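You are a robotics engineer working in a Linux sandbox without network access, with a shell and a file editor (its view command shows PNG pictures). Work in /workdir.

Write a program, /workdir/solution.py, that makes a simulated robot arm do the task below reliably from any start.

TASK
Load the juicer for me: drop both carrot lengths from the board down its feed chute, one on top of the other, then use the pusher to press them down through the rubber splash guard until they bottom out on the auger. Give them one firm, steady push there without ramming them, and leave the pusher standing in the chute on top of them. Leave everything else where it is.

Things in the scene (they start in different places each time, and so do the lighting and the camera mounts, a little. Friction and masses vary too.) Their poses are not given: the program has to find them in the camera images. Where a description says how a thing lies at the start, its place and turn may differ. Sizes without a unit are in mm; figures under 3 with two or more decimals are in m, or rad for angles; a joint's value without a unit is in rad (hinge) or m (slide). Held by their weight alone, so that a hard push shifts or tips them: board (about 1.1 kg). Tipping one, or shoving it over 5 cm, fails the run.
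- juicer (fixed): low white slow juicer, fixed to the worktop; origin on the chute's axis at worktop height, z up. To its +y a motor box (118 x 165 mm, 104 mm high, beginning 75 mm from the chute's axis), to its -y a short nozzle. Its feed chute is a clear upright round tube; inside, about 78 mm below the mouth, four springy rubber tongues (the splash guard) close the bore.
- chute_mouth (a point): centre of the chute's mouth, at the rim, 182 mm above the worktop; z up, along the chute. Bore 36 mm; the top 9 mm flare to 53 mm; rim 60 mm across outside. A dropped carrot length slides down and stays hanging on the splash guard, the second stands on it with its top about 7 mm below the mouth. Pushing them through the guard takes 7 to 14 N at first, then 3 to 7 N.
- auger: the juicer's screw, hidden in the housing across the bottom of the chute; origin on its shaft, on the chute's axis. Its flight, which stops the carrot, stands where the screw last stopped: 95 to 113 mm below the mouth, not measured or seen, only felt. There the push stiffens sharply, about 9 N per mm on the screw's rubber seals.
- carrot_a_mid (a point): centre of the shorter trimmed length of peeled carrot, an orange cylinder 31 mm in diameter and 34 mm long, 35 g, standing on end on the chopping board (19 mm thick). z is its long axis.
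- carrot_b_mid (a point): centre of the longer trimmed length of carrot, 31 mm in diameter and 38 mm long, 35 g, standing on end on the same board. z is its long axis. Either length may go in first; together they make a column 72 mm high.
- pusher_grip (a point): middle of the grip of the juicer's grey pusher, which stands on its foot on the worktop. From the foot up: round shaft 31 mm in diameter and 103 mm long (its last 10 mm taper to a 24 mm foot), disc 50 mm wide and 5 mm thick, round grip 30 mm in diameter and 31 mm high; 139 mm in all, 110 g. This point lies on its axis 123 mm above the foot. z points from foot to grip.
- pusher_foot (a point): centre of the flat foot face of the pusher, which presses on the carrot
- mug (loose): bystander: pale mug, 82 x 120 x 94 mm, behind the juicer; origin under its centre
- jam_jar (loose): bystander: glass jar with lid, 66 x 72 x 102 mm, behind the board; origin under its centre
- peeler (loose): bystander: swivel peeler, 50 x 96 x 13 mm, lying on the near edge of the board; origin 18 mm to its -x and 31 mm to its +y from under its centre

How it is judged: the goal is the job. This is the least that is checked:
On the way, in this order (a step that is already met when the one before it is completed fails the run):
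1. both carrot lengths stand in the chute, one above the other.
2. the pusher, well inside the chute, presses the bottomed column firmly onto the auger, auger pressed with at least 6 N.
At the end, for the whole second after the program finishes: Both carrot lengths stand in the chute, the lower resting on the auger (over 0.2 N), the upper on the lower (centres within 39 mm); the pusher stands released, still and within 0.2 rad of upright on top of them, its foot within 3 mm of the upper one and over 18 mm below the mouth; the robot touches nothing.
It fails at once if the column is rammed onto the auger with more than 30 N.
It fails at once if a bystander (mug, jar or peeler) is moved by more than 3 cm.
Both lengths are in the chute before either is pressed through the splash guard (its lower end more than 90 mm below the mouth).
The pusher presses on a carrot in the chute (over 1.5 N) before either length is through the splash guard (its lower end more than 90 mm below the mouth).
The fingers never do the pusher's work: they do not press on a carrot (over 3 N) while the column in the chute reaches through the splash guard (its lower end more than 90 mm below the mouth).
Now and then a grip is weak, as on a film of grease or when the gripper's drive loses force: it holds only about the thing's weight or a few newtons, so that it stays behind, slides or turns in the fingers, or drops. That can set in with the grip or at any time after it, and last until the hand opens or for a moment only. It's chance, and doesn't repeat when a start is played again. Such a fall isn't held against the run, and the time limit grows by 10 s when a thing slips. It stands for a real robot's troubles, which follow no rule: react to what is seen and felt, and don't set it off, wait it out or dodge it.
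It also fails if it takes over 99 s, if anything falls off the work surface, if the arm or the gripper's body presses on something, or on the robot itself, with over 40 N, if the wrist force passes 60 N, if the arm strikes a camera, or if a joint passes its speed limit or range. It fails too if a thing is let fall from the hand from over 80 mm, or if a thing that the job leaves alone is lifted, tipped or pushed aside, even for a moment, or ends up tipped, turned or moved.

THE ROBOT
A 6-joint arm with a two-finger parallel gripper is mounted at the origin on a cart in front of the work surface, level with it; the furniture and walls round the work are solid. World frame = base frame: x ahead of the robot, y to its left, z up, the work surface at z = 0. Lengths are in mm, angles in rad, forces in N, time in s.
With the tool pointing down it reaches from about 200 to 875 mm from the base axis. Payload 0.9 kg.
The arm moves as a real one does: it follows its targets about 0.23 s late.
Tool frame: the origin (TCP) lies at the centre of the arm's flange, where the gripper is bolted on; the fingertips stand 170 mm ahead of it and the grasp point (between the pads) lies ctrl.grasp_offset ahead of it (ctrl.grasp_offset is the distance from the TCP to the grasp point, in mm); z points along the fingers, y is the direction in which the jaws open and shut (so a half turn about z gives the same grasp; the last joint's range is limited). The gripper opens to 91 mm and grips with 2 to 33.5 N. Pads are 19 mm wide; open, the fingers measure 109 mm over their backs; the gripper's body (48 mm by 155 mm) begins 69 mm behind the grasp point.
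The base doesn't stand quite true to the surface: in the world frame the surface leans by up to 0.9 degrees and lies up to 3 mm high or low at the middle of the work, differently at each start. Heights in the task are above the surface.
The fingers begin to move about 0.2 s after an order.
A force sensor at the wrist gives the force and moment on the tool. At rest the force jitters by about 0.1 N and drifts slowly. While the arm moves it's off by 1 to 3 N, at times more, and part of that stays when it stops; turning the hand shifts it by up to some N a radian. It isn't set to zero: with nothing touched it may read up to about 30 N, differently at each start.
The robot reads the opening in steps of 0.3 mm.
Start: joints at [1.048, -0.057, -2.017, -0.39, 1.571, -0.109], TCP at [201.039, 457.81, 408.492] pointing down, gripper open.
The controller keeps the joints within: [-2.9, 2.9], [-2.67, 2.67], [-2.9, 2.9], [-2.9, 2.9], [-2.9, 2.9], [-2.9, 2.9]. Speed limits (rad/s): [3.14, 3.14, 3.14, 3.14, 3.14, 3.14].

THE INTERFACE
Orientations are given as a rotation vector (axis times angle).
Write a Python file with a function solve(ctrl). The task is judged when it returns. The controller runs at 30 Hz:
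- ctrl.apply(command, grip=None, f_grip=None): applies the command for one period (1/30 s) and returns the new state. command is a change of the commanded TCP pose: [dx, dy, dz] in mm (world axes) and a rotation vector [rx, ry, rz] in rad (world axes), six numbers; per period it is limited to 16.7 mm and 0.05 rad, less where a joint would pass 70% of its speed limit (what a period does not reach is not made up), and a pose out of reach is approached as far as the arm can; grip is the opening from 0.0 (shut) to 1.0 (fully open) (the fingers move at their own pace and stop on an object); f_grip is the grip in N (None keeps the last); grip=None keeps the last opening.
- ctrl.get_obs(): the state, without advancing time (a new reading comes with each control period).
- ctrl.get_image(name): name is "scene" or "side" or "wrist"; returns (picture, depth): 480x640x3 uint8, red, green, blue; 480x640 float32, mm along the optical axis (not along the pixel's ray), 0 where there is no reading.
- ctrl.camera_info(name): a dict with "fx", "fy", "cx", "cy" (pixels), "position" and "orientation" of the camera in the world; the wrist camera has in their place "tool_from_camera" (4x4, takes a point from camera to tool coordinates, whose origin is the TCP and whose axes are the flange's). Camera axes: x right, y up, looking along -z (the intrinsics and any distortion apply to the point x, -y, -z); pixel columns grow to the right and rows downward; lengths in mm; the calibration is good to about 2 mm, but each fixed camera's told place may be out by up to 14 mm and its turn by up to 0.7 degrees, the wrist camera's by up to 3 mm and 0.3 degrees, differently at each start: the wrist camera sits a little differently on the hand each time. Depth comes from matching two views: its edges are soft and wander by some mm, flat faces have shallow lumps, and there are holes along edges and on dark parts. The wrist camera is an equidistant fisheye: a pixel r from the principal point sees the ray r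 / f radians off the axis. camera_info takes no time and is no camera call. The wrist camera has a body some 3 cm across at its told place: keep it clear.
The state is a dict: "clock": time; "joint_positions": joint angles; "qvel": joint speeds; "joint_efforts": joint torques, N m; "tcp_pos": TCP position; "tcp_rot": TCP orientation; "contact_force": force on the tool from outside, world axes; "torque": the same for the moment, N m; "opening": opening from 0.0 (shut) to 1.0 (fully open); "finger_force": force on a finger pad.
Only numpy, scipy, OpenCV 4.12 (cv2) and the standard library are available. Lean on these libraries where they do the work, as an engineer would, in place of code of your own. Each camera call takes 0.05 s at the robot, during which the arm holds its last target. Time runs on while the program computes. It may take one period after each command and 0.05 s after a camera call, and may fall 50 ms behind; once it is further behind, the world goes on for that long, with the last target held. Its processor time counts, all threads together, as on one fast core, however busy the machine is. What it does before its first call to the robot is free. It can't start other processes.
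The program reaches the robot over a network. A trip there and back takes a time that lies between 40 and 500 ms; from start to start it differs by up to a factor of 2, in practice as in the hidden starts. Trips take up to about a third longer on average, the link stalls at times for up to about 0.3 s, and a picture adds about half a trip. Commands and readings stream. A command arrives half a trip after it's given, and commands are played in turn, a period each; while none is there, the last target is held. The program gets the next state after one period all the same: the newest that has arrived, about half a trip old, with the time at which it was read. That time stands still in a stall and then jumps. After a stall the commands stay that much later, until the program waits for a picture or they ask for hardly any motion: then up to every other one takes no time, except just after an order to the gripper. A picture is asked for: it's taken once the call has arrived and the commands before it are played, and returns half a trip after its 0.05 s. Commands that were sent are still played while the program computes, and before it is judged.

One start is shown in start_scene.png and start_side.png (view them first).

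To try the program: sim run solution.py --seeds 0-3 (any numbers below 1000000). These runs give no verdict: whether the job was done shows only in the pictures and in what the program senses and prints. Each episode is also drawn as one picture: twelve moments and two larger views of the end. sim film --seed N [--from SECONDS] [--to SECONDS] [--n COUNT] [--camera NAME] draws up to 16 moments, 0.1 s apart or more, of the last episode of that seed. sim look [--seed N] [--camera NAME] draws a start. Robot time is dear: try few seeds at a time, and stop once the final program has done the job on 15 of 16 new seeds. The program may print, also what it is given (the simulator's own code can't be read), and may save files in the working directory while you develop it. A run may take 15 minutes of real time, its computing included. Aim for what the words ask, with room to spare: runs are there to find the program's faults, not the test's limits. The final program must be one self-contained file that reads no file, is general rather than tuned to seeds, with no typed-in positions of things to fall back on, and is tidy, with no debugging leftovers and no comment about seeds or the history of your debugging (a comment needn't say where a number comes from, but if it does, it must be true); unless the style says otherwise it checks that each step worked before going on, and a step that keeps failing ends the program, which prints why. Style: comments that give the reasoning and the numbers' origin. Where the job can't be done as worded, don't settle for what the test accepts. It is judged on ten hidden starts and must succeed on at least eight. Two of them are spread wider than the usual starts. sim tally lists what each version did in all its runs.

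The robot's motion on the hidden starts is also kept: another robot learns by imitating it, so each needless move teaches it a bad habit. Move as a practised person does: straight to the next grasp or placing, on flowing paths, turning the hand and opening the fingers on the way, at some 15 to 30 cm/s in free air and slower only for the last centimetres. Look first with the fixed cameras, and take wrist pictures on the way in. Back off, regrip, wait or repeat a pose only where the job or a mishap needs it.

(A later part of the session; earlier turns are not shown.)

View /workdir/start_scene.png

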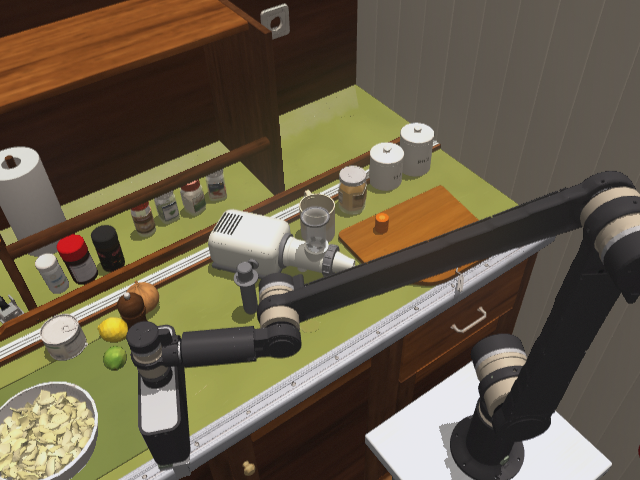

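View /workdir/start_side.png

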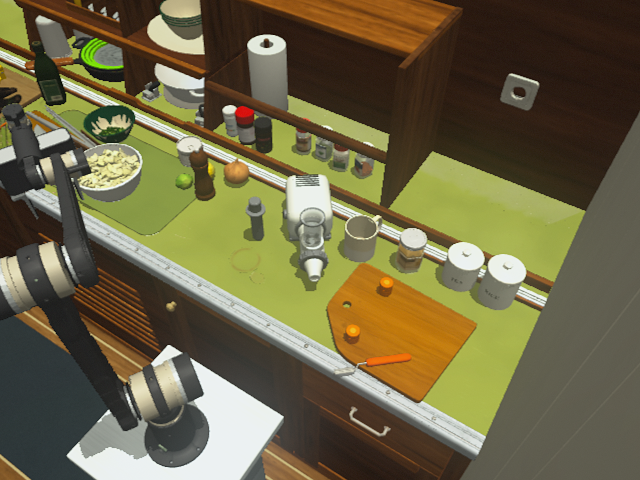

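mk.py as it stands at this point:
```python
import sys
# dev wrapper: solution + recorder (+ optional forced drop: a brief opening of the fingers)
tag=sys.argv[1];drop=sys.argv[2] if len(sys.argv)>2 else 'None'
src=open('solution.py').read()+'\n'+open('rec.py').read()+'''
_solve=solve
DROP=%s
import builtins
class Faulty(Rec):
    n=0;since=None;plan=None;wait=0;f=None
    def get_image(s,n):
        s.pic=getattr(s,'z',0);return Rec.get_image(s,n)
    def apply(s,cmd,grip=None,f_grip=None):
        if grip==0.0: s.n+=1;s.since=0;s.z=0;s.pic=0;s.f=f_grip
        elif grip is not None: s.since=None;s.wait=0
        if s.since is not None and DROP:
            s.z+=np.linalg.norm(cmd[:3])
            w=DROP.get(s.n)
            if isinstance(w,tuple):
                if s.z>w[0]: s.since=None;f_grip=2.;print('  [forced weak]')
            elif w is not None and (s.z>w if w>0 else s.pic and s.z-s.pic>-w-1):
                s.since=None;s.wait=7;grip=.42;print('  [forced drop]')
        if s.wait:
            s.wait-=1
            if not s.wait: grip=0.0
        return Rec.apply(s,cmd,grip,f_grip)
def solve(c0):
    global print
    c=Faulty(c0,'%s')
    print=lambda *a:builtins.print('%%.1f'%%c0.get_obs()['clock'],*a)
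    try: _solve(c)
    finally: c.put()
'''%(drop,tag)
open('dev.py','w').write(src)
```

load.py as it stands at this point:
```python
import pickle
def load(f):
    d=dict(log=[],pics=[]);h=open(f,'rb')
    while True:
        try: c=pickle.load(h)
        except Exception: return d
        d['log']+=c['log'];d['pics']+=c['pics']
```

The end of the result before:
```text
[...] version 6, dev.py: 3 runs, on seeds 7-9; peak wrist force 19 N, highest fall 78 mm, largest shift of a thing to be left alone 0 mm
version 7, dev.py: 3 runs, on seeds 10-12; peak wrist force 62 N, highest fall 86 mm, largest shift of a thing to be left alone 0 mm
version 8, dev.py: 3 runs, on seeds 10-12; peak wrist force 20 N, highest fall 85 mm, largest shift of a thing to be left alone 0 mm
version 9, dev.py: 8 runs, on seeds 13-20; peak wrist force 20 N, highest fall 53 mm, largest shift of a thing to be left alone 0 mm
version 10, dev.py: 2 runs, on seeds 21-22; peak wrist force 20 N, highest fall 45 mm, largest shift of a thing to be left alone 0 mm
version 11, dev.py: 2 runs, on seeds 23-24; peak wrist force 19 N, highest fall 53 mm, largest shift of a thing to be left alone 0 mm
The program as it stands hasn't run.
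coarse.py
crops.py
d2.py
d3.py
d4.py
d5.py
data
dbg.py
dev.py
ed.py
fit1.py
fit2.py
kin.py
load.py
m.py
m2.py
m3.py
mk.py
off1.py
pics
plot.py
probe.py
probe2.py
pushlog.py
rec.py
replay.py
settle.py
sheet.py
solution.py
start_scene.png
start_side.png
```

```bash
cd /workdir && cat -n solution.py | sed -n '760,1030p'
```

```bash
cd /workdir && python3 mk.py k "{1:3,3:-1}" && sim run dev.py --seeds 21-21 | tail -30
```

```text
   760	    def travel(self, goal, leave, arrive=15, stop=lambda: False):
   761	        """Go to `goal` in one motion: out along `leave`, over the scenery, and straight down for
   762	        the last `arrive` mm."""
   763	        start = self.arm.target.shifted(leave)
   764	        legs = [(start, 1.5 * NEAR_SPEED), *self.route(start, goal.shifted(arrive * self.up)),
   765	                (goal, NEAR_SPEED)]
   766	        return self.arm.move(legs, blend=0.65, stop=stop)
   767	
   768	    def way_out(self):
   769	        """How to start off: straight up from the chute's mouth, backwards if the hand leans."""
   770	        hand = self.arm.target
   771	        back = hand.rot.apply(-Z)
   772	        if angle_between(back, self.up) > 0.2:
   773	            return BACK_OFF * back
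   774	        at_mouth = self.over_chute(hand.pos, 30) and hand.pos[2] < self.mouth[2] + 40
   775	        # With a thing, far enough for the fingers to be off it should it stay behind.
   776	        return self.up * (40 if self.held else 25 if at_mouth else 0)
   777	
   778	    def clearance(self, hand, opening, held, obstacles, floor):
   779	        """Least room round the robot at a pose, and on the way down to it and in."""
   780	        before = hand.shifted(hand.rot.apply(-BACK_OFF * Z))
   781	        spheres, earlier = self.spheres(hand, opening, held), self.spheres(before, opening, held)
   782	        if spheres is None or earlier is None or min(spheres[:, :3] @ self.up - spheres[:, 3]) < floor:
   783	            return -np.inf
   784	        swept = np.vstack([spheres, (spheres + earlier) / 2,
   785	                           *(earlier + [0, 0, height, 0] for height in range(0, 150, 25))])
   786	        return (obstacles.query(swept[:, :3], distance_upper_bound=60)[0] - swept[:, 3]).min()
   787	
   788	    def roomiest(self, options, place, floor, least, held, usable):
   789	        """The first usable (pose, opening) with room to spare, else the one with the most, if that
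   790	        is `least` mm. What is no higher than the level `floor` is only to be stayed above."""
   791	        fine = self.seen[(apart(self.seen, place) < 250) & (self.seen @ self.up > floor + 6)]
   792	        rough = self.scenery[apart(self.scenery, place) > 110]
   793	        obstacles = cKDTree(np.vstack([fine, rough, self.chute_points()]))
   794	        best, best_room = None, least
   795	        for hand, opening in options:
   796	            room = self.clearance(hand, opening, held, obstacles, floor - 2)
   797	            if room > best_room and usable(hand):
   798	                best, best_room = (hand, opening), room
   799	                if room > least + 7:
   800	                    break
   801	        return best
   802	
   803	    def can_turn(self, start, goal):
   804	        """Whether the arm gets through the shortest turn between two poses, a little higher up."""
   805	        return all(arm_spheres(pose.shifted(60 * Z), self.ctrl.grasp_offset) is not None
   806	                   for pose in between(start, goal, 8))
   807	
   808	    # ------------------------------------------------------------------ picking
   809	
   810	    def resting_level(self, thing):
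   811	        """Level, along `up`, of what a solid rests on."""
   812	        rise = thing.axis @ self.up
   813	        radii, heights = thing.outline.T
   814	        level = thing.top @ self.up + (heights * rise - radii * np.sqrt(max(1 - rise ** 2, 0))).min()
   815	        # One that lies in the flare has the rim to be kept clear of.
   816	        return max(level, self.mouth @ self.up - 2) if self.over_chute(thing.middle, 25) else level
   817	
   818	    def off_the_floor(self, poses, thing):
   819	        """The grasps, raised if need be to keep the fingertips 4 mm over what the solid rests on,
   820	        less those in which the pads then have under 8 mm of its axis between them."""
   821	        rise = thing.axis @ self.up
   822	        way = thing.axis / rise if rise > 0.6 else self.up
   823	        level, axis = self.resting_level(thing) + 4, np.linspace(thing.top, thing.foot, 70)
   824	        raised = []
   825	        for hand in poses:
   826	            hand = hand.shifted(max(level - hand.lowest_tip(self.up), 0) * way)
   827	            x, _, z = hand.inverse().apply(axis).T
   828	            if np.mean((np.abs(x) < PAD) & (np.abs(z) < TIP)) * thing.length >= 8:
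   829	                raised.append(hand)
   830	        return raised
   831	
   832	    def upright_grasps(self, thing):
   833	        """Grasps from above. The fingers reach so far down a carrot that 15 mm or more stick out
   834	        to enter the chute, and on the pusher to 3 mm from the disc, which bears the push should
   835	        the pads slide."""
   836	        depth = 19.0 if thing.outline is CARROT else 28.0
   837	        axis = self.up if angle_between(thing.axis, self.up) < 0.1 else thing.axis
   838	        poses = [Pose(thing.top - (depth - TIP) * thing.axis, pointing_down(axis, yaw))
   839	                 for yaw in np.radians(np.arange(-90, 91, 15))]
   840	        return least_turn_first(self.off_the_floor(poses, thing), self.arm.target)
   841	
   842	    def leaning_grasps(self, thing):
   843	        """Grasps for standing a fallen solid up. That takes a quarter turn, so the hand leans
   844	        about half of it one way now, and the rest the other way afterwards."""
   845	        ends, depth, poses = [thing], 27.0, []
   846	        if thing.outline is CARROT:
   847	            ends, depth = [thing, thing.facing(-thing.axis)], 25.0
   848	        for end in ends:
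   849	            lean, jaws = angle_between(end.axis, self.up), unit(np.cross(self.up, end.axis))
   850	            for slant in (0.5 * lean, 0.6 * lean, 0.4 * lean, lean):
   851	                if slant > 1.05:    # the hand could not lean so far to set it down
   852	                    continue
   853	                fingers = -Rotation.from_rotvec(-slant * jaws).apply(end.axis)
   854	                pos = end.top - (depth - TIP * np.cos(slant) - PAD * np.sin(slant)) * end.axis
   855	                for y in (jaws, -jaws):
   856	                    rot = Rotation.from_matrix(np.column_stack([np.cross(y, fingers), y, fingers]))
   857	                    poses.append(Pose(pos, rot))
   858	        return least_turn_first(self.off_the_floor(poses, thing), self.arm.target)
   859	
   860	    def fetching_grasps(self, thing):
   861	        """Any hold that gets a solid out of a tight corner, the plainest first. The hand can lean
   862	        away from what is beside it, and the solid turns into line as the jaws close."""
   863	        heading = np.arctan2(thing.axis[1], thing.axis[0])
   864	        depths, yaws = [18 if thing.outline is CARROT else 13], np.radians(np.arange(0, 360, 22.5))
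   865	        if thing.outline is PUSHER and not self.upright(thing):
   866	            # By the shaft under the disc, where it balances, else by the grip or near the foot.
   867	            depths, yaws = [58, 14, 112], np.radians([0, 180, 25, 205, -25, 155])
   868	        holds = sorted(product(enumerate(depths), yaws, (0, 0.3, -0.3, 0.65, -0.65), (0, 0.4, -0.4)),
   869	                       key=lambda h: 0.3 * h[0][0] + abs(np.sin(2 * h[1])) + abs(h[2]) + 2 * abs(h[3]))
   870	        poses = [Pose(thing.top - depth * thing.axis,
   871	                      pointing_down(self.up, heading + yaw) * Rotation.from_euler("yx", [lean, roll]))
   872	                 for (_, depth), yaw, lean, roll in holds]
   873	        return self.off_the_floor(poses, thing)
   874	
   875	    def summit(self, thing):
   876	        """The point over which to look at a solid: above its middle, as high as it reaches."""
   877	        if self.upright(thing):
   878	            return thing.top
   879	        return np.append(thing.middle[:2], max(thing.top[2], thing.foot[2]) + 16)
   880	
   881	    def look_pose(self, top):
   882	        """Fingertips 50 mm over a thing's top, as far as its surroundings allow."""
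   883	        hand = Pose(top + (50 + TIP) * self.up, pointing_down(self.up))
   884	        if 30 < (distance := apart(top, self.mouth)) < 120:     # the juicer would hide it
   885	            hand = hand.shifted(unit((top - self.mouth) * [1, 1, 0]) * min(50, 120 - distance))
   886	        walls = self.scenery[self.scenery[:, 2] > MOUTH_HEIGHT + 10]
   887	        for _ in range(8):
   888	            lifted = hand.shifted(self.lift_needed(hand) * Z)
   889	            spheres = self.spheres(lifted, OPENING, None)
   890	            if spheres is None:
   891	                break
   892	            if (cdist(spheres[:, :3], walls) - spheres[:, 3:]).min(initial=np.inf) > 25:
   893	                return lifted
   894	            hand = hand.shifted(-20 * unit(hand.pos * [1, 1, 0]))
   895	        raise Failure("the thing is where the arm cannot get at it")
   896	
   897	    def approach(self, top, find):
   898	        """Come over a thing's expected top, opening on the way, and measure it."""
   899	        for _ in range(4):
   900	            if self.arm.jaws != OPENING:
   901	                self.arm.open()
   902	            goal = self.look_pose(top)
   903	            if np.linalg.norm(goal.pos - self.arm.target.pos) > 25:
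   904	                self.travel(goal, self.way_out())
   905	            view = self.look()
   906	            thing = find(view)
   907	            if thing is None:
   908	                raise Mishap("the thing is not where it was expected")
   909	            top, expected = self.summit(thing), top
   910	            # A standing one may be off by the fixed camera's error. A lying one may be rolling.
   911	            if apart(top, expected) < (40 if self.upright(thing) else 8):
   912	                return thing, view
   913	        raise Mishap("the thing does not keep still")
   914	
   915	    def vacate(self, thing, view):
   916	        """A thing is about to be taken: it is no obstacle any more, and if it stands on the board
   917	        or the worktop, that is a place to set things down."""
   918	        floor = self.resting_level(thing)
   919	        # The depth that trails off behind its edges goes with it.
   920	        self.seen = self.seen[(thing.distance(self.seen) > 14) | (self.seen @ self.up < floor + 6)]
   921	        if self.home is None or (self.upright(thing) and thing.foot[2] < 35):
   922	            radial, axial = thing.radial_axial(view.points)
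   923	            ring = view.points[(radial > 22) & (radial < 45) & (np.abs(axial + thing.length) < 7), 2]
   924	            self.home = np.append(thing.foot[:2], np.median(ring) if len(ring) > 20 else thing.foot[2])
   925	            heights = self.scenery[:, 2]
   926	            self.scenery = self.scenery[(apart(self.scenery, self.home) > 45)
   927	                                        | (heights < self.home[2] + 5) | (heights > thing.top[2] + 15)]
   928	        if thing.outline is PUSHER and self.before is None:
   929	            self.before = self.seen.copy()
   930	            self.before[apart(self.before, thing.foot) < 45, 2] = self.home[2]
   931	            self.before = np.vstack([self.before, self.home + np.mgrid[-20:21:10, -20:21:10, :1]
   932	                                     .reshape(3, -1).T])
   933	
   934	    def grip(self, thing, poses, least, stand=None):
   935	        """Move in and close the fingers on a solid; False if none of the poses has room. If it is
   936	        to be set down again (`stand` True or False), there must be room for that too."""
   937	        def usable(hand):
   938	            return self.can_turn(self.arm.target, hand) and (
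   939	                stand is None or self.placing(hand, thing.in_hand(hand), stand) is not None)
   940	
   941	        options = [(pose, opening) for opening in (OPENING, NARROW_OPENING) for pose in poses]
   942	        choice = self.roomiest(options, thing.middle, self.resting_level(thing), least, None, usable)
   943	        if choice is None:
   944	            return False
   945	        hand, opening = choice
   946	        if opening != self.arm.jaws:
   947	            self.arm.open(opening)
   948	        ahead = hand.rot.apply(Z)
   949	        before = hand.shifted(-BACK_OFF * ahead)
   950	        legs = [*self.route(self.arm.target, before, NEAR_SPEED), (before, NEAR_SPEED),
   951	                (hand.shifted(-12 * ahead), NEAR_SPEED), (hand, FINE_SPEED)]
   952	        self.arm.tare()
   953	        if not self.arm.move(legs, stop=lambda: self.arm.force() @ ahead < -12):
   954	            self.back_off()
   955	            raise Mishap("the fingers met something on the way in")
   956	        self.held = thing.in_hand(hand)
   957	        self.squeeze()
   958	        return True
   959	
   960	    def back_off(self):
   961	        hand = self.arm.target
   962	        self.arm.move([(hand.shifted(hand.rot.apply(-(BACK_OFF + 20) * Z)), NEAR_SPEED)])
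   963	
   964	    def grip_force(self):
   965	        """Ample for a 35 g carrot; on the pusher nearly all there is, for the push."""
   966	        return 18.0 if self.held.outline is CARROT else 32.0
   967	
   968	    def lost(self):
   969	        """Carrot and grip are 30 mm or more across: fingers that close further hold nothing."""
   970	        return self.arm.opening < 22
   971	
   972	    def limp(self):
   973	        """A sound grip reads what was ordered, to within a newton."""
   974	        return self.arm.state["finger_force"] < 0.8 * self.grip_force()
   975	
   976	    def squeeze(self):
   977	        """Close the fingers until they are felt to bear on the thing."""
   978	        wide = self.arm.jaws - 3
   979	        self.arm.shut(self.grip_force())
   980	        self.arm.hold(1.5, until=lambda: self.lost() or (self.arm.opening < wide
   981	                                                         and self.arm.state["finger_force"] > 0.3))
   982	        if self.limp():     # the first reading may be of the force still building up
   983	            self.arm.hold(0.15, until=lambda: not self.limp())
   984	        if self.lost() or self.arm.opening >= wide:
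   985	            self.let_go()
   986	            self.back_off()
   987	            raise Mishap("the fingers did not close on the thing")
   988	
   989	    def let_go(self, opening=OPENING):
   990	        """Open the fingers. They start 0.2 s after the order and are off the thing soon after."""
   991	        self.held = None
   992	        self.arm.open(opening)
   993	        self.arm.hold(0.3)
   994	
   995	    def check_held(self, lowering=False):
   996	        """If the thing is gone while it was being lowered, the fingers are right over it."""
   997	        if self.lost():
   998	            self.let_go()
   999	            if lowering:
  1000	                self.back_off()
  1001	            raise Mishap("the thing slipped out of the fingers")
  1002	
  1003	    def carry(self, goal):
  1004	        """Lift what was just gripped and take it to `goal`. If the grip is felt to weaken while
  1005	        the thing is still over its place, put it back and take hold anew."""
  1006	        arm, start = self.arm, self.arm.target
  1007	
  1008	        def weak_at_start():
  1009	            return self.limp() and np.linalg.norm(arm.target.pos - start.pos) < 40
  1010	
  1011	        for retries in (2, 1, 0):
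  1012	            if self.travel(goal, self.way_out(), arrive=8,
  1013	                           stop=lambda: self.lost() or (retries and weak_at_start())):
  1014	                break
  1015	            # Whether the fingers still have it shows only once the arm has caught up.
  1016	            arm.hold(0.7, until=lambda: self.lost()
  1017	                     or np.linalg.norm(arm.measured().pos - arm.target.pos) < 6)
  1018	            self.check_held()
  1019	            print("the grip has weakened: taking hold again")
  1020	            arm.tare()
  1021	            arm.move([(start, FINE_SPEED)], blend=0.25,
  1022	                     stop=lambda: self.lost() or arm.force() @ self.up > 8)
  1023	            self.check_held(lowering=True)
  1024	            arm.open(NARROW_OPENING)
  1025	            arm.hold(1.0, until=lambda: arm.opening > NARROW_OPENING - 2.5)
  1026	            if arm.target.pos[2] > start.pos[2] + 0.5:
  1027	                arm.move([(start, FINE_SPEED)], blend=0.25)
  1028	            self.squeeze()
  1029	        self.check_held()
  1030
```

```text
seed 21: ran (60.0 s, 0.88 s of it while the program computed)
  peaks (forces smoothed over 0.04 s; joint_speed as a share of its limit): {'wrist_N': 21.31, 'joint_speed': 0.29}
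  printed:
    /workdir/data/k_222862765.pkl
    6.3   [forced drop]
    7.5 carrot: the thing slipped out of the fingers
    24.1   [forced drop]
    26.6 carrot: the carrot is not seen in the chute
    31.6 it has fallen over: standing it up
    56.0 pushed with 18.2 N, foot 32.1 mm under the mouth
    58.6 pusher left with its foot 29.6 mm under the mouth, leaning 0.02 rad
    58.6 done: both carrots are down on the auger, with the pusher standing on them
seed 21 drawn, picture: /workdir/pics/film_42_21.png
1 run
```

View /workdir/pics/film_42_21.png

```bash
cd /workdir && python3 mk.py l "{1:130}" && sim run dev.py --seeds 7-8 | tail -40
```

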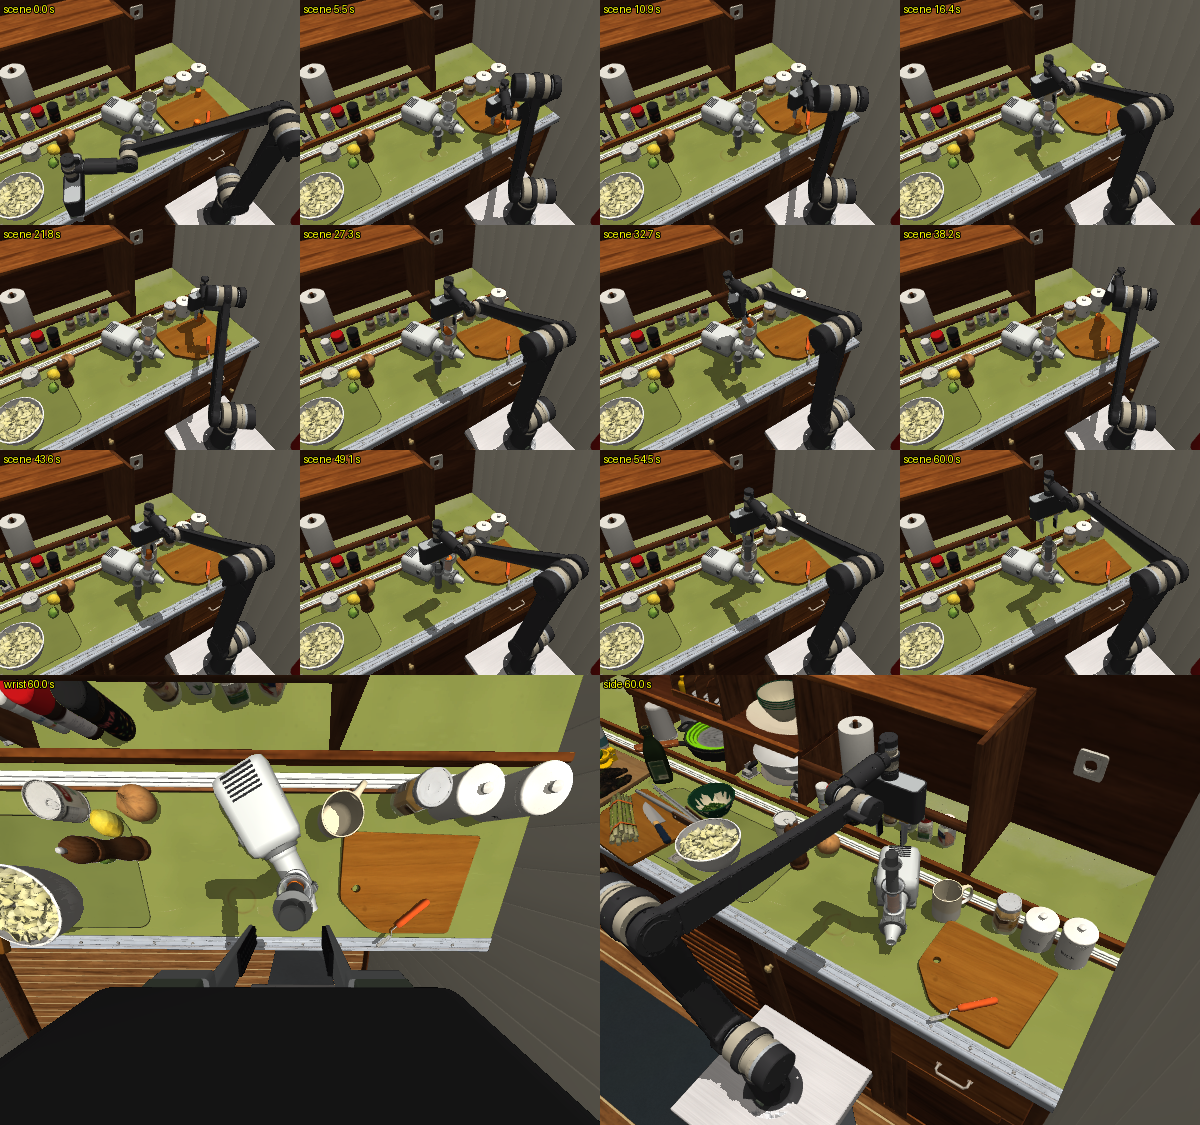

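```text
seed 7: ran (46.9 s, 0.54 s of it while the program computed)
  peaks (forces smoothed over 0.04 s; joint_speed as a share of its limit): {'wrist_N': 17.8, 'joint_speed': 0.29}
  printed:
    /workdir/data/l_223018587.pkl
    7.4   [forced drop]
    8.7 carrot: the thing slipped out of the fingers
    42.8 pushed with 18.4 N, foot 37.7 mm under the mouth
    45.5 pusher left with its foot 35.0 mm under the mouth, leaning 0.01 rad
    45.5 done: both carrots are down on the auger, with the pusher standing on them
seed 8: ran (55.72 s, 0.53 s of it while the program computed)
  peaks (forces smoothed over 0.04 s; joint_speed as a share of its limit): {'wrist_N': 19.88, 'joint_speed': 0.46}
  printed:
    /workdir/data/l_223018804.pkl
    7.3   [forced drop]
    8.6 carrot: the thing slipped out of the fingers
    14.2 it has fallen over: standing it up
    51.6 pushed with 18.7 N, foot 27.8 mm under the mouth
    54.3 pusher left with its foot 23.7 mm under the mouth, leaning 0.01 rad
    54.3 done: both carrots are down on the auger, with the pusher standing on them
seed 7 drawn, picture: /workdir/pics/film_44_7.png
seed 8 drawn, picture: /workdir/pics/film_44_8.png
2 run
```

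```bash
cd /workdir && python3 mk.py m "{3:150}" && sim run dev.py --seeds 11-12 | grep -v drawn; python3 mk.py n "{3:-1}" && sim run dev.py --seeds 25-25 | grep -v drawn
```

```bash
cd /workdir && cat d5.py replay.py; ls data | tail -40; python3 d5.py data/h_222229396.pkl
```

```text
seed 11: ran (55.29 s, 1.57 s of it while the program computed)
  peaks (forces smoothed over 0.04 s; joint_speed as a share of its limit): {'wrist_N': 2.42, 'joint_speed': 0.33}
  printed:
    /workdir/data/m_223251103.pkl
    26.3   [forced drop]
    27.5 pusher: the thing slipped out of the fingers
    34.0 it is in a tight corner: fetching it out
    36.3 pusher: the thing slipped out of the fingers
    42.1 pusher: the thing is not where it was expected
    47.4 pusher: the thing is not where it was expected
    48.6 pusher: the thing is not where it was expected
    53.9 pusher: the thing is not where it was expected
    53.9 stopped: pressing the carrots down keeps going wrong
seed 12: ran (65.81 s, 0.72 s of it while the program computed)
  peaks (forces smoothed over 0.04 s; joint_speed as a share of its limit): {'wrist_N': 19.68, 'joint_speed': 0.42}
  printed:
    /workdir/data/m_223251295.pkl
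    24.3   [forced drop]
    25.6 pusher: the thing slipped out of the fingers
    31.8 it is in a tight corner: fetching it out
    41.9 it has fallen over: standing it up
    61.6 pushed with 18.5 N, foot 37.2 mm under the mouth
    64.4 pusher left with its foot 34.1 mm under the mouth, leaning 0.02 rad
    64.4 done: both carrots are down on the auger, with the pusher standing on them
2 run
seed 25: ran (36.63 s, 0.32 s of it while the program computed)
  peaks (forces smoothed over 0.04 s; joint_speed as a share of its limit): {'wrist_N': 18.52, 'joint_speed': 0.22}
  printed:
    /workdir/data/n_223473994.pkl
    15.3 the grip has weakened: taking hold again
    19.2   [forced drop]
    32.7 pushed with 18.7 N, foot 27.8 mm under the mouth
    35.3 pusher left with its foot 25.7 mm under the mouth, leaning 0.01 rad
    35.3 done: both carrots are down on the auger, with the pusher standing on them
1 run
```

```text
from dbg import *
lp=S.Job.look_pose
def l2(self,top):
    r=lp(self,top);print('look',top,r.pos-top);return r
S.Job.look_pose=l2
S.Job.clearance=oc;S.Job.roomiest=o
og=S.Job.grip
def g2(self,thing,poses,least,stand=None):
    print('  thing',thing.top,thing.axis*57,len(poses),'mouth',self.mouth);return og(self,thing,poses,least,stand)
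S.Job.grip=g2
try:S.solve(RP(sys.argv[1]))
except IndexError:pass
# feeds a recorded run back into the solution (valid as long as the commands stay the same)
import pickle,sys,numpy as np
class Replay:
    grasp_offset=158.5
    def __init__(s,f):
        d=__import__('load').load(f);s.L=d['log'];s.P=d['pics'];s.i=0;s.j=0;s.o=s.P[0]['before']
    def get_obs(s): return s.o
    def apply(s,c,grip=None,f_grip=None):
        s.o=s.L[s.i][3];s.i+=1;return s.o
    def get_image(s,n):
        p=s.P[s.j];s.j+=1;s.o=p['obs'];s.i=p['i'];s.cur=p;return p['im'],p['z']
    def camera_info(s,n): return s.cur['info']
c_221006259.pkl
c_221022702.pkl
d_221087061.pkl
d_221095780.pkl
d_221135408.pkl
e_221388197.pkl
e_221388622.pkl
e_221388644.pkl
f_221663693.pkl
f_221663801.pkl
f_221663937.pkl
g_221873875.pkl
g_221873958.pkl
g_221873964.pkl
h_222130458.pkl
h_222130483.pkl
h_222130494.pkl
h_222130761.pkl
h_222229396.pkl
h_222238966.pkl
h_222252548.pkl
h_222256092.pkl
i_222447100.pkl
i_222447785.pkl
j_222609790.pkl
j_222610069.pkl
k_222862765.pkl
l_223018587.pkl
l_223018804.pkl
m_223251103.pkl
m_223251295.pkl
n_223473994.pkl
p_1799219862190.pkl
p_1799219862334.pkl
p_1799219862440.pkl
p_1799219863702.pkl
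p_1799219874120.pkl
p_1799219874470.pkl
p_1799219874852.pkl
p_1799219876840.pkl
look [ 498.4 -247.1   52. ] [ 0.   0.  61.5]
  thing [ 514.5 -241.4   50.4] [-0.  -0.2 57. ] 13 mouth [416.5 -36.4 184.9]
look [ 445.4 -303.4   51.5] [-0.2 -0.8 61.5]
  thing [ 464.5 -293.8   54.3] [-0.1 -0.1 57. ] 13 mouth [430.9 -31.2 185.9]
look [431.7 208.4 145.1] [-0.2 -0.8 61.5]
  thing [451.7 225.  145.1] [-1.4  0.3 57. ] 13 mouth [431.1 -31.1 186. ]
pushed with 18.8 N, foot 32.0 mm under the mouth
pusher left with its foot 29.5 mm under the mouth, leaning 0.02 rad
done: both carrots are down on the auger, with the pusher standing on them
```

View /workdir/pics/film_46_11.png

```bash
cd /workdir && ls -t pics | head; cat sheet.py dbg.py; python3 d5.py data/m_223251103.pkl; python3 sheet.py data/m_223251103.pkl:8:20
```

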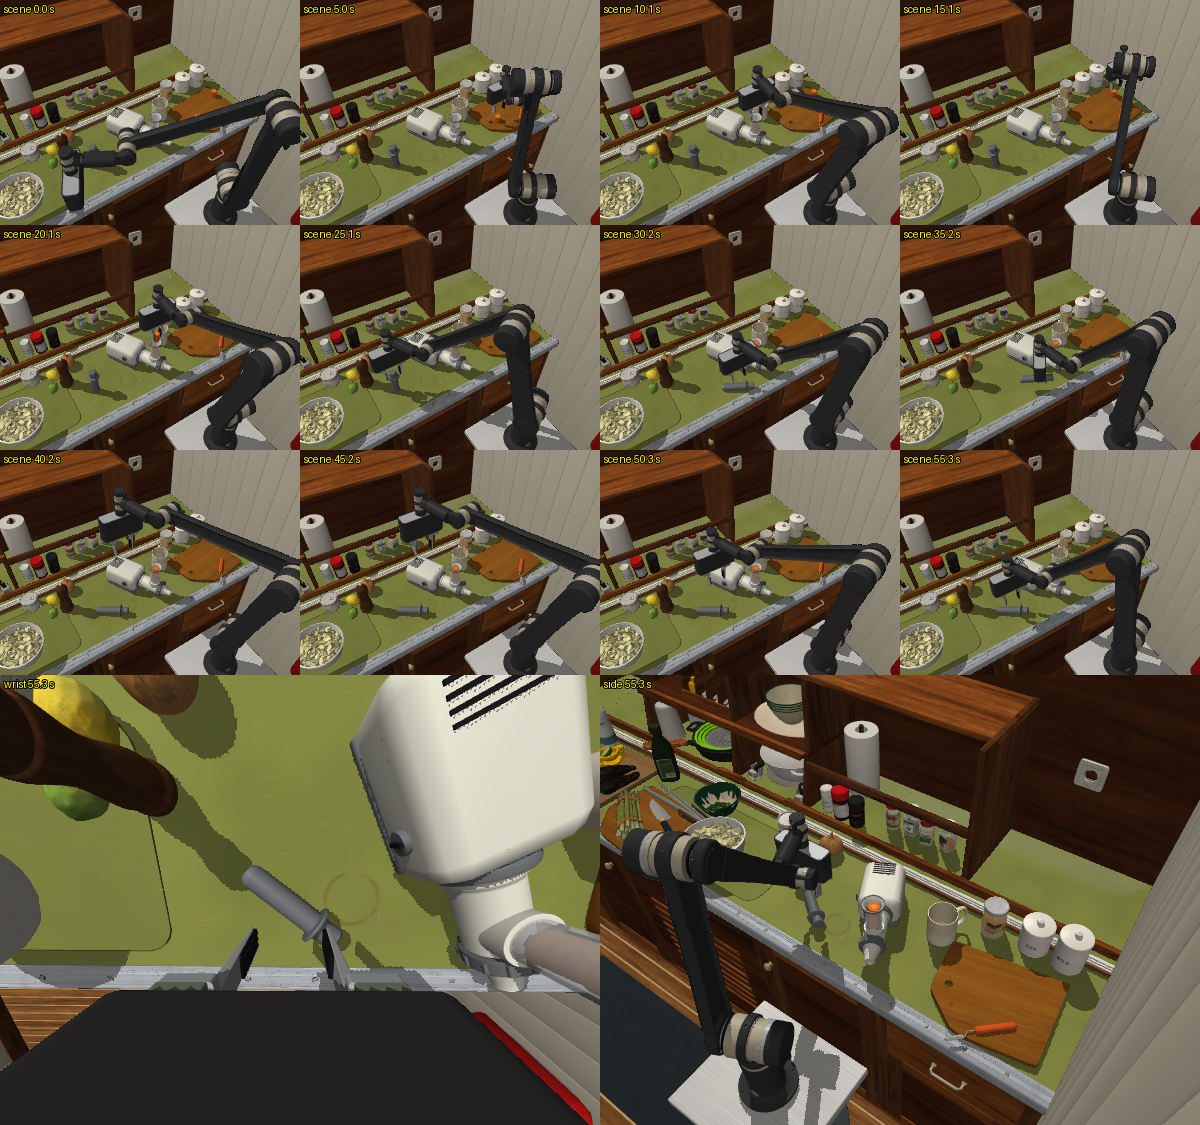

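```text
film_47_25.png
film_46_12.png
film_46_11.png
film_44_8.png
film_44_7.png
film_42_21.png
p.png
s.png
film_41_24.png
film_41_23.png
import sys,numpy as np,cv2
from load import load
ims=[]
for a in sys.argv[1:]:
    f,*r=a.split(':');d=load(f);lo=int(r[0]) if r else 0;hi=int(r[1]) if len(r)>1 else 99
    for i,p in list(enumerate(d['pics']))[lo:hi]:
        a=p['im'][:,:,::-1].copy();cv2.putText(a,'%d t=%.1f'%(i,p['obs']['clock']),(10,30),0,1,(0,0,255),2);ims.append(cv2.resize(a,(480,360),interpolation=cv2.INTER_AREA))
    while len(ims)%4: ims.append(ims[0]*0)
cv2.imwrite('pics/s.png',np.vstack([np.hstack(ims[i:i+4]) for i in range(0,len(ims),4)]))
from replay import *
import solution as S,time
np.set_printoptions(precision=1,suppress=True,linewidth=200)
o=S.Job.roomiest;oc=S.Job.clearance;st=[]
def cl(self,*a):
    r=oc(self,*a);st[-1].append(r);return r
def ro(self,options,place,*a,**k):
    st.append([]);t=time.time();r=o(self,options,place,*a,**k);rooms=st.pop();print('  '*(1+len(st))+'roomiest',place,len(rooms),np.array(rooms[:12]),'best %.1f'%max(rooms,default=-99),r and (r[0].pos,r[0].rot.apply([0,0,1])*57,r[1]),'%.2fs'%(time.time()-t));return r
S.Job.clearance=cl;S.Job.roomiest=ro
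class RP(Replay):
    def apply(s,c,grip=None,f_grip=None):
        lim=s.P[s.j]['i'] if s.j<len(s.P) else len(s.L)
        if s.i<lim: s.o=s.L[s.i][3];s.i+=1
        return s.o
if __name__=='__main__':
  try: S.solve(RP(sys.argv[1]))
  except IndexError: print('end of record')
look [ 429.2 -228.1   52. ] [ 0.   0.  61.5]
  thing [ 425.9 -233.3   47.3] [-0.2  0.2 57. ] 13 mouth [422.4  21.4 177.1]
look [ 522.5 -422.4   50.2] [-0.3  0.4 61.5]
  thing [ 524.5 -424.7   52. ] [-0.6  0.2 57. ] 13 mouth [426.7  22.3 178.4]
look [453.2 304.4 132.5] [-0.3  0.4 61.5]
  thing [459.4 306.6 133.2] [-1.9  1.  57. ] 13 mouth [426.9  22.2 178.5]
pusher: the thing slipped out of the fingers
look [362.3 151.4  39.6] [-0.3  0.4 61.5]
look [370.7 145.7  38.9] [-0.3  0.4 61.5]
  thing [334.   87.   23.3] [-29.6 -48.4   6. ] 6 mouth [426.9  22.2 178.5]
  thing [334.   87.   23.3] [-29.6 -48.4   6. ] 254 mouth [426.9  22.2 178.5]
it is in a tight corner: fetching it out
pusher: the thing slipped out of the fingers
look [432.7 238.   39.5] [-0.3  0.4 61.5]
pusher: the thing is not where it was expected
look [430.8 236.7  40.1] [-0.3  0.4 61.5]
pusher: the thing is not where it was expected
look [447.  255.2  37.3] [-0.3  0.4 61.5]
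pusher: the thing is not where it was expected
look [432.3 237.6  40.1] [-0.3  0.4 61.5]
pusher: the thing is not where it was expected
stopped: pressing the carrots down keeps going wrong
```

View /workdir/pics/s.png

```bash
cd /workdir && cat > d6.py <<'E'
from load import load
import sys,numpy as np
np.set_printoptions(precision=1,suppress=True,linewidth=200)
d=load(sys.argv[1]);t0,t1=map(float,sys.argv[2:4])
for l in d['log']:
    o=l[3]
    if t0<o['clock']<t1: print('%.2f'%o['clock'],l[1],l[2],np.array(o['tcp_pos']),'open %.1f ff %.1f'%(o['opening']*91,o['finger_force']),np.array(o['contact_force']))
E
python3 d6.py data/m_223251103.pkl 32.8 36.4 | awk 'NR%2'; python3 dbg.py data/m_223251103.pkl | tail -20
```

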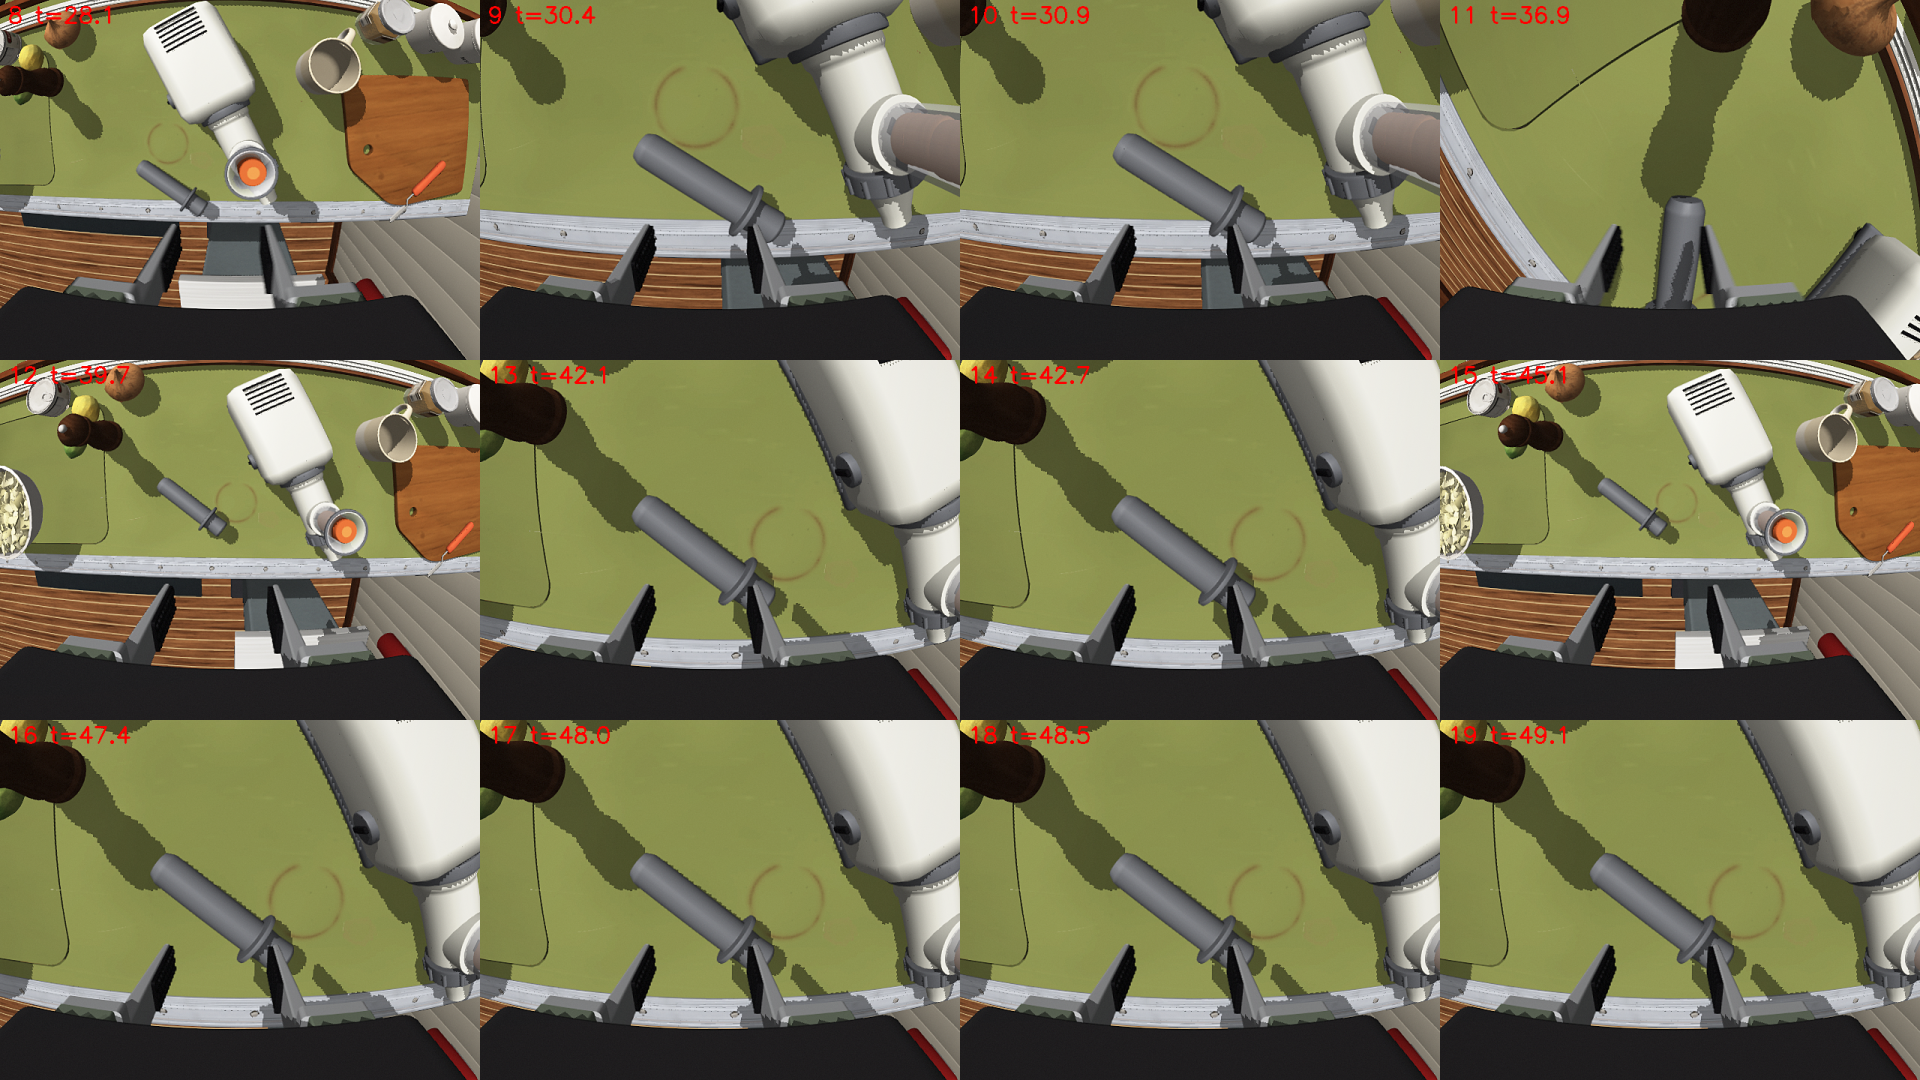

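```text
32.82 None None [363.4 138.6 260. ] open 55.9 ff 0.0 [-4.1  2.2 -3. ]
32.88 None None [363.5 138.5 252.8] open 55.9 ff 0.0 [-3.9  2.6 -2.7]
32.95 None None [363.6 138.4 243.3] open 55.9 ff 0.0 [-4.   2.2 -2.9]
33.02 None None [363.6 138.3 234.8] open 55.9 ff 0.0 [-4.3  2.7 -2.6]
33.08 None None [363.7 138.2 227.3] open 55.9 ff 0.0 [-4.6  1.7 -2.7]
33.15 None None [363.7 138.2 217.6] open 55.9 ff 0.0 [-4.3  2.7 -2.5]
33.22 None None [363.7 138.1 209.3] open 55.9 ff 0.0 [-4.3  2.7 -2.6]
33.28 None None [363.7 138.1 201.6] open 55.9 ff 0.0 [-4.1  2.3 -3.1]
33.35 None None [363.6 138.  194.7] open 55.9 ff 0.0 [-4.4  2.9 -2.5]
33.42 None None [363.5 137.9 189. ] open 55.9 ff 0.0 [-3.8  2.7 -3. ]
33.48 None None [363.4 137.9 184.5] open 55.9 ff 0.0 [-4.2  3.1 -3.2]
33.55 None None [363.4 137.8 181.3] open 55.9 ff 0.0 [-4.2  2.4 -2.7]
33.61 None None [363.4 137.7 179.3] open 55.9 ff 0.0 [-4.1  2.1 -2.7]
33.68 None None [363.4 137.5 177.7] open 55.9 ff 0.0 [-4.2  2.4 -2.8]
33.75 None None [363.4 137.4 176.9] open 55.9 ff 0.0 [-4.2  2.4 -2.8]
33.81 None None [363.4 137.4 176.5] open 53.7 ff 0.0 [-4.5  2.3 -2.8]
33.88 None None [363.4 137.3 176.2] open 45.8 ff 0.0 [-4.1  2.2 -2.5]
33.94 None None [363.4 137.2 176. ] open 36.3 ff 0.0 [-4.2  2.4 -2.5]
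34.02 None None [363.4 137.1 175.9] open 30.2 ff 32.0 [-4.6  2.  -1.4]
34.13 None None [363.5 137.1 175.9] open 30.2 ff 32.0 [-4.8  1.8 -0.8]
34.21 None None [363.5 137.1 175.9] open 30.2 ff 32.0 [-4.9  1.9 -0.5]
34.27 None None [363.5 137.1 175.9] open 30.2 ff 32.0 [-4.9  1.9 -0.3]
34.33 None None [363.5 137.1 175.8] open 30.2 ff 32.0 [-4.9  2.  -0. ]
34.40 None None [363.5 137.1 175.8] open 30.2 ff 32.0 [-4.9  1.9 -0.2]
34.48 None None [363.4 137.1 175.9] open 30.2 ff 32.0 [-3.6  2.5 -1.5]
34.54 None None [363.2 137.1 176.3] open 30.2 ff 32.0 [-4.   2.4 -3.6]
34.59 None None [363.  137.  177.5] open 30.2 ff 32.0 [-4.4  2.3 -4.3]
34.67 None None [362.6 136.9 181.6] open 30.2 ff 32.0 [-4.6  2.7 -4.6]
34.73 None None [362.3 136.9 185.6] open 30.2 ff 32.0 [-4.2  2.9 -4.7]
34.73 None None [362.3 136.9 185.6] open 30.2 ff 32.0 [-4.2  2.9 -4.7]
34.73 None None [362.3 136.9 185.6] open 30.2 ff 32.0 [-4.2  2.9 -4.7]
34.94 None None [363.9 137.8 214.7] open 30.2 ff 32.0 [-3.8  2.3 -3.2]
35.01 None None [364.2 138.3 221.9] open 30.2 ff 32.0 [-3.5  2.3 -3.1]
35.07 None None [364.2 138.6 226. ] open 30.2 ff 32.0 [-3.9  2.5 -3.3]
35.13 None None [364.4 139.3 230.1] open 30.2 ff 32.0 [-4.4  2.6 -4.4]
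35.21 None None [365.7 141.6 236.8] open 30.2 ff 32.0 [-4.7  2.7 -4.8]
35.27 None None [367.9 145.1 242.9] open 30.2 ff 32.0 [-4.7  2.6 -3.6]
35.34 None None [372.3 152.  250.5] open 30.2 ff 32.0 [-4.6  1.4 -4.6]
35.40 None None [376.7 159.2 255.8] open 30.2 ff 32.0 [-5.2  1.7 -4.6]
35.48 None None [383.9 170.8 261.4] open 30.2 ff 32.0 [-4.8  2.  -3.8]
35.53 None None [390.3 181.1 264.4] open 30.2 ff 32.0 [-4.3  2.3 -4.2]
35.58 None None [396.1 190.7 266.3] open 30.2 ff 32.0 [-4.6  2.9 -4.5]
35.67 None None [407.5 209.4 268.7] open 30.7 ff 9.7 [-4.1  2.6 -3.3]
35.74 None None [416.  223.5 270. ] open 30.7 ff 7.1 [-4.1  2.1 -2.1]
35.81 None None [424.1 237.7 270.5] open 17.3 ff 0.0 [-4.3  2.1 -1.8]
35.88 None None [431.7 251.4 270.8] open 4.2 ff 0.0 [-3.8  2.3 -2. ]
35.94 None None [438.2 263.7 269.8] open 1.1 ff 0.0 [-4.1  2.2 -2. ]
36.01 0.6153846153846154 None [443.8 273.6 267.2] open 0.6 ff 0.0 [-3.7  2.1 -2.8]
36.07 None None [447.6 280.4 263.7] open 0.6 ff 0.0 [-3.9  2.7 -2.6]
36.14 None None [451.1 286.9 257.8] open 0.6 ff 0.0 [-4.4  2.4 -2.9]
36.21 None None [453.2 290.6 251.3] open 0.6 ff 0.0 [-4.2  2.2 -2.4]
36.27 None None [454.5 292.9 244.2] open 0.6 ff 0.0 [-3.9  2.8 -3. ]
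36.33 None None [455.3 294.  238.5] open 0.6 ff 0.0 [-4.   3.  -2.9]
  roomiest [ 426.  -233.4   29.3] 1 [inf] best inf (array([ 425.9, -233.3,   39.8]), array([  0.2,  -0.3, -57. ]), 56.0) 0.01s
  roomiest [ 524.7 -424.8   34. ] 1 [27.3] best 27.3 (array([ 524.6, -424.7,   44.5]), array([  0.2,  -0.3, -57. ]), 56.0) 0.01s
  roomiest [461.8 305.4  63.7] 1 [inf] best inf (array([460. , 306.4, 116.7]), array([  0.2,  -0.3, -57. ]), 56.0) 0.01s
pusher: the thing slipped out of the fingers
  roomiest [370.  146.   15.9] 12 [-inf -inf -inf -inf -inf -inf -inf -inf -inf -inf -inf -inf] best -inf None 0.02s
    roomiest [464.2 304.3  -5.6] 1 [34.6] best 34.6 (array([458.1, 294.7,  20.1]), array([  0.2,  -0.3, -57. ]), 56.0) 0.02s
  roomiest [370.  146.   15.9] 2 [-inf 27.6] best 27.6 (array([364.1, 136.3,  17.2]), array([  0.2,  -0.3, -57. ]), 56.0) 0.04s
it is in a tight corner: fetching it out
  roomiest [464.2 304.3  -5.6] 1 [34.6] best 34.6 (array([458.1, 294.7,  20.1]), array([  0.2,  -0.3, -57. ]), 56.0) 0.02s
pusher: the thing slipped out of the fingers
pusher: the thing is not where it was expected
pusher: the thing is not where it was expected
pusher: the thing is not where it was expected
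pusher: the thing is not where it was expected
stopped: pressing the carrots down keeps going wrong
```

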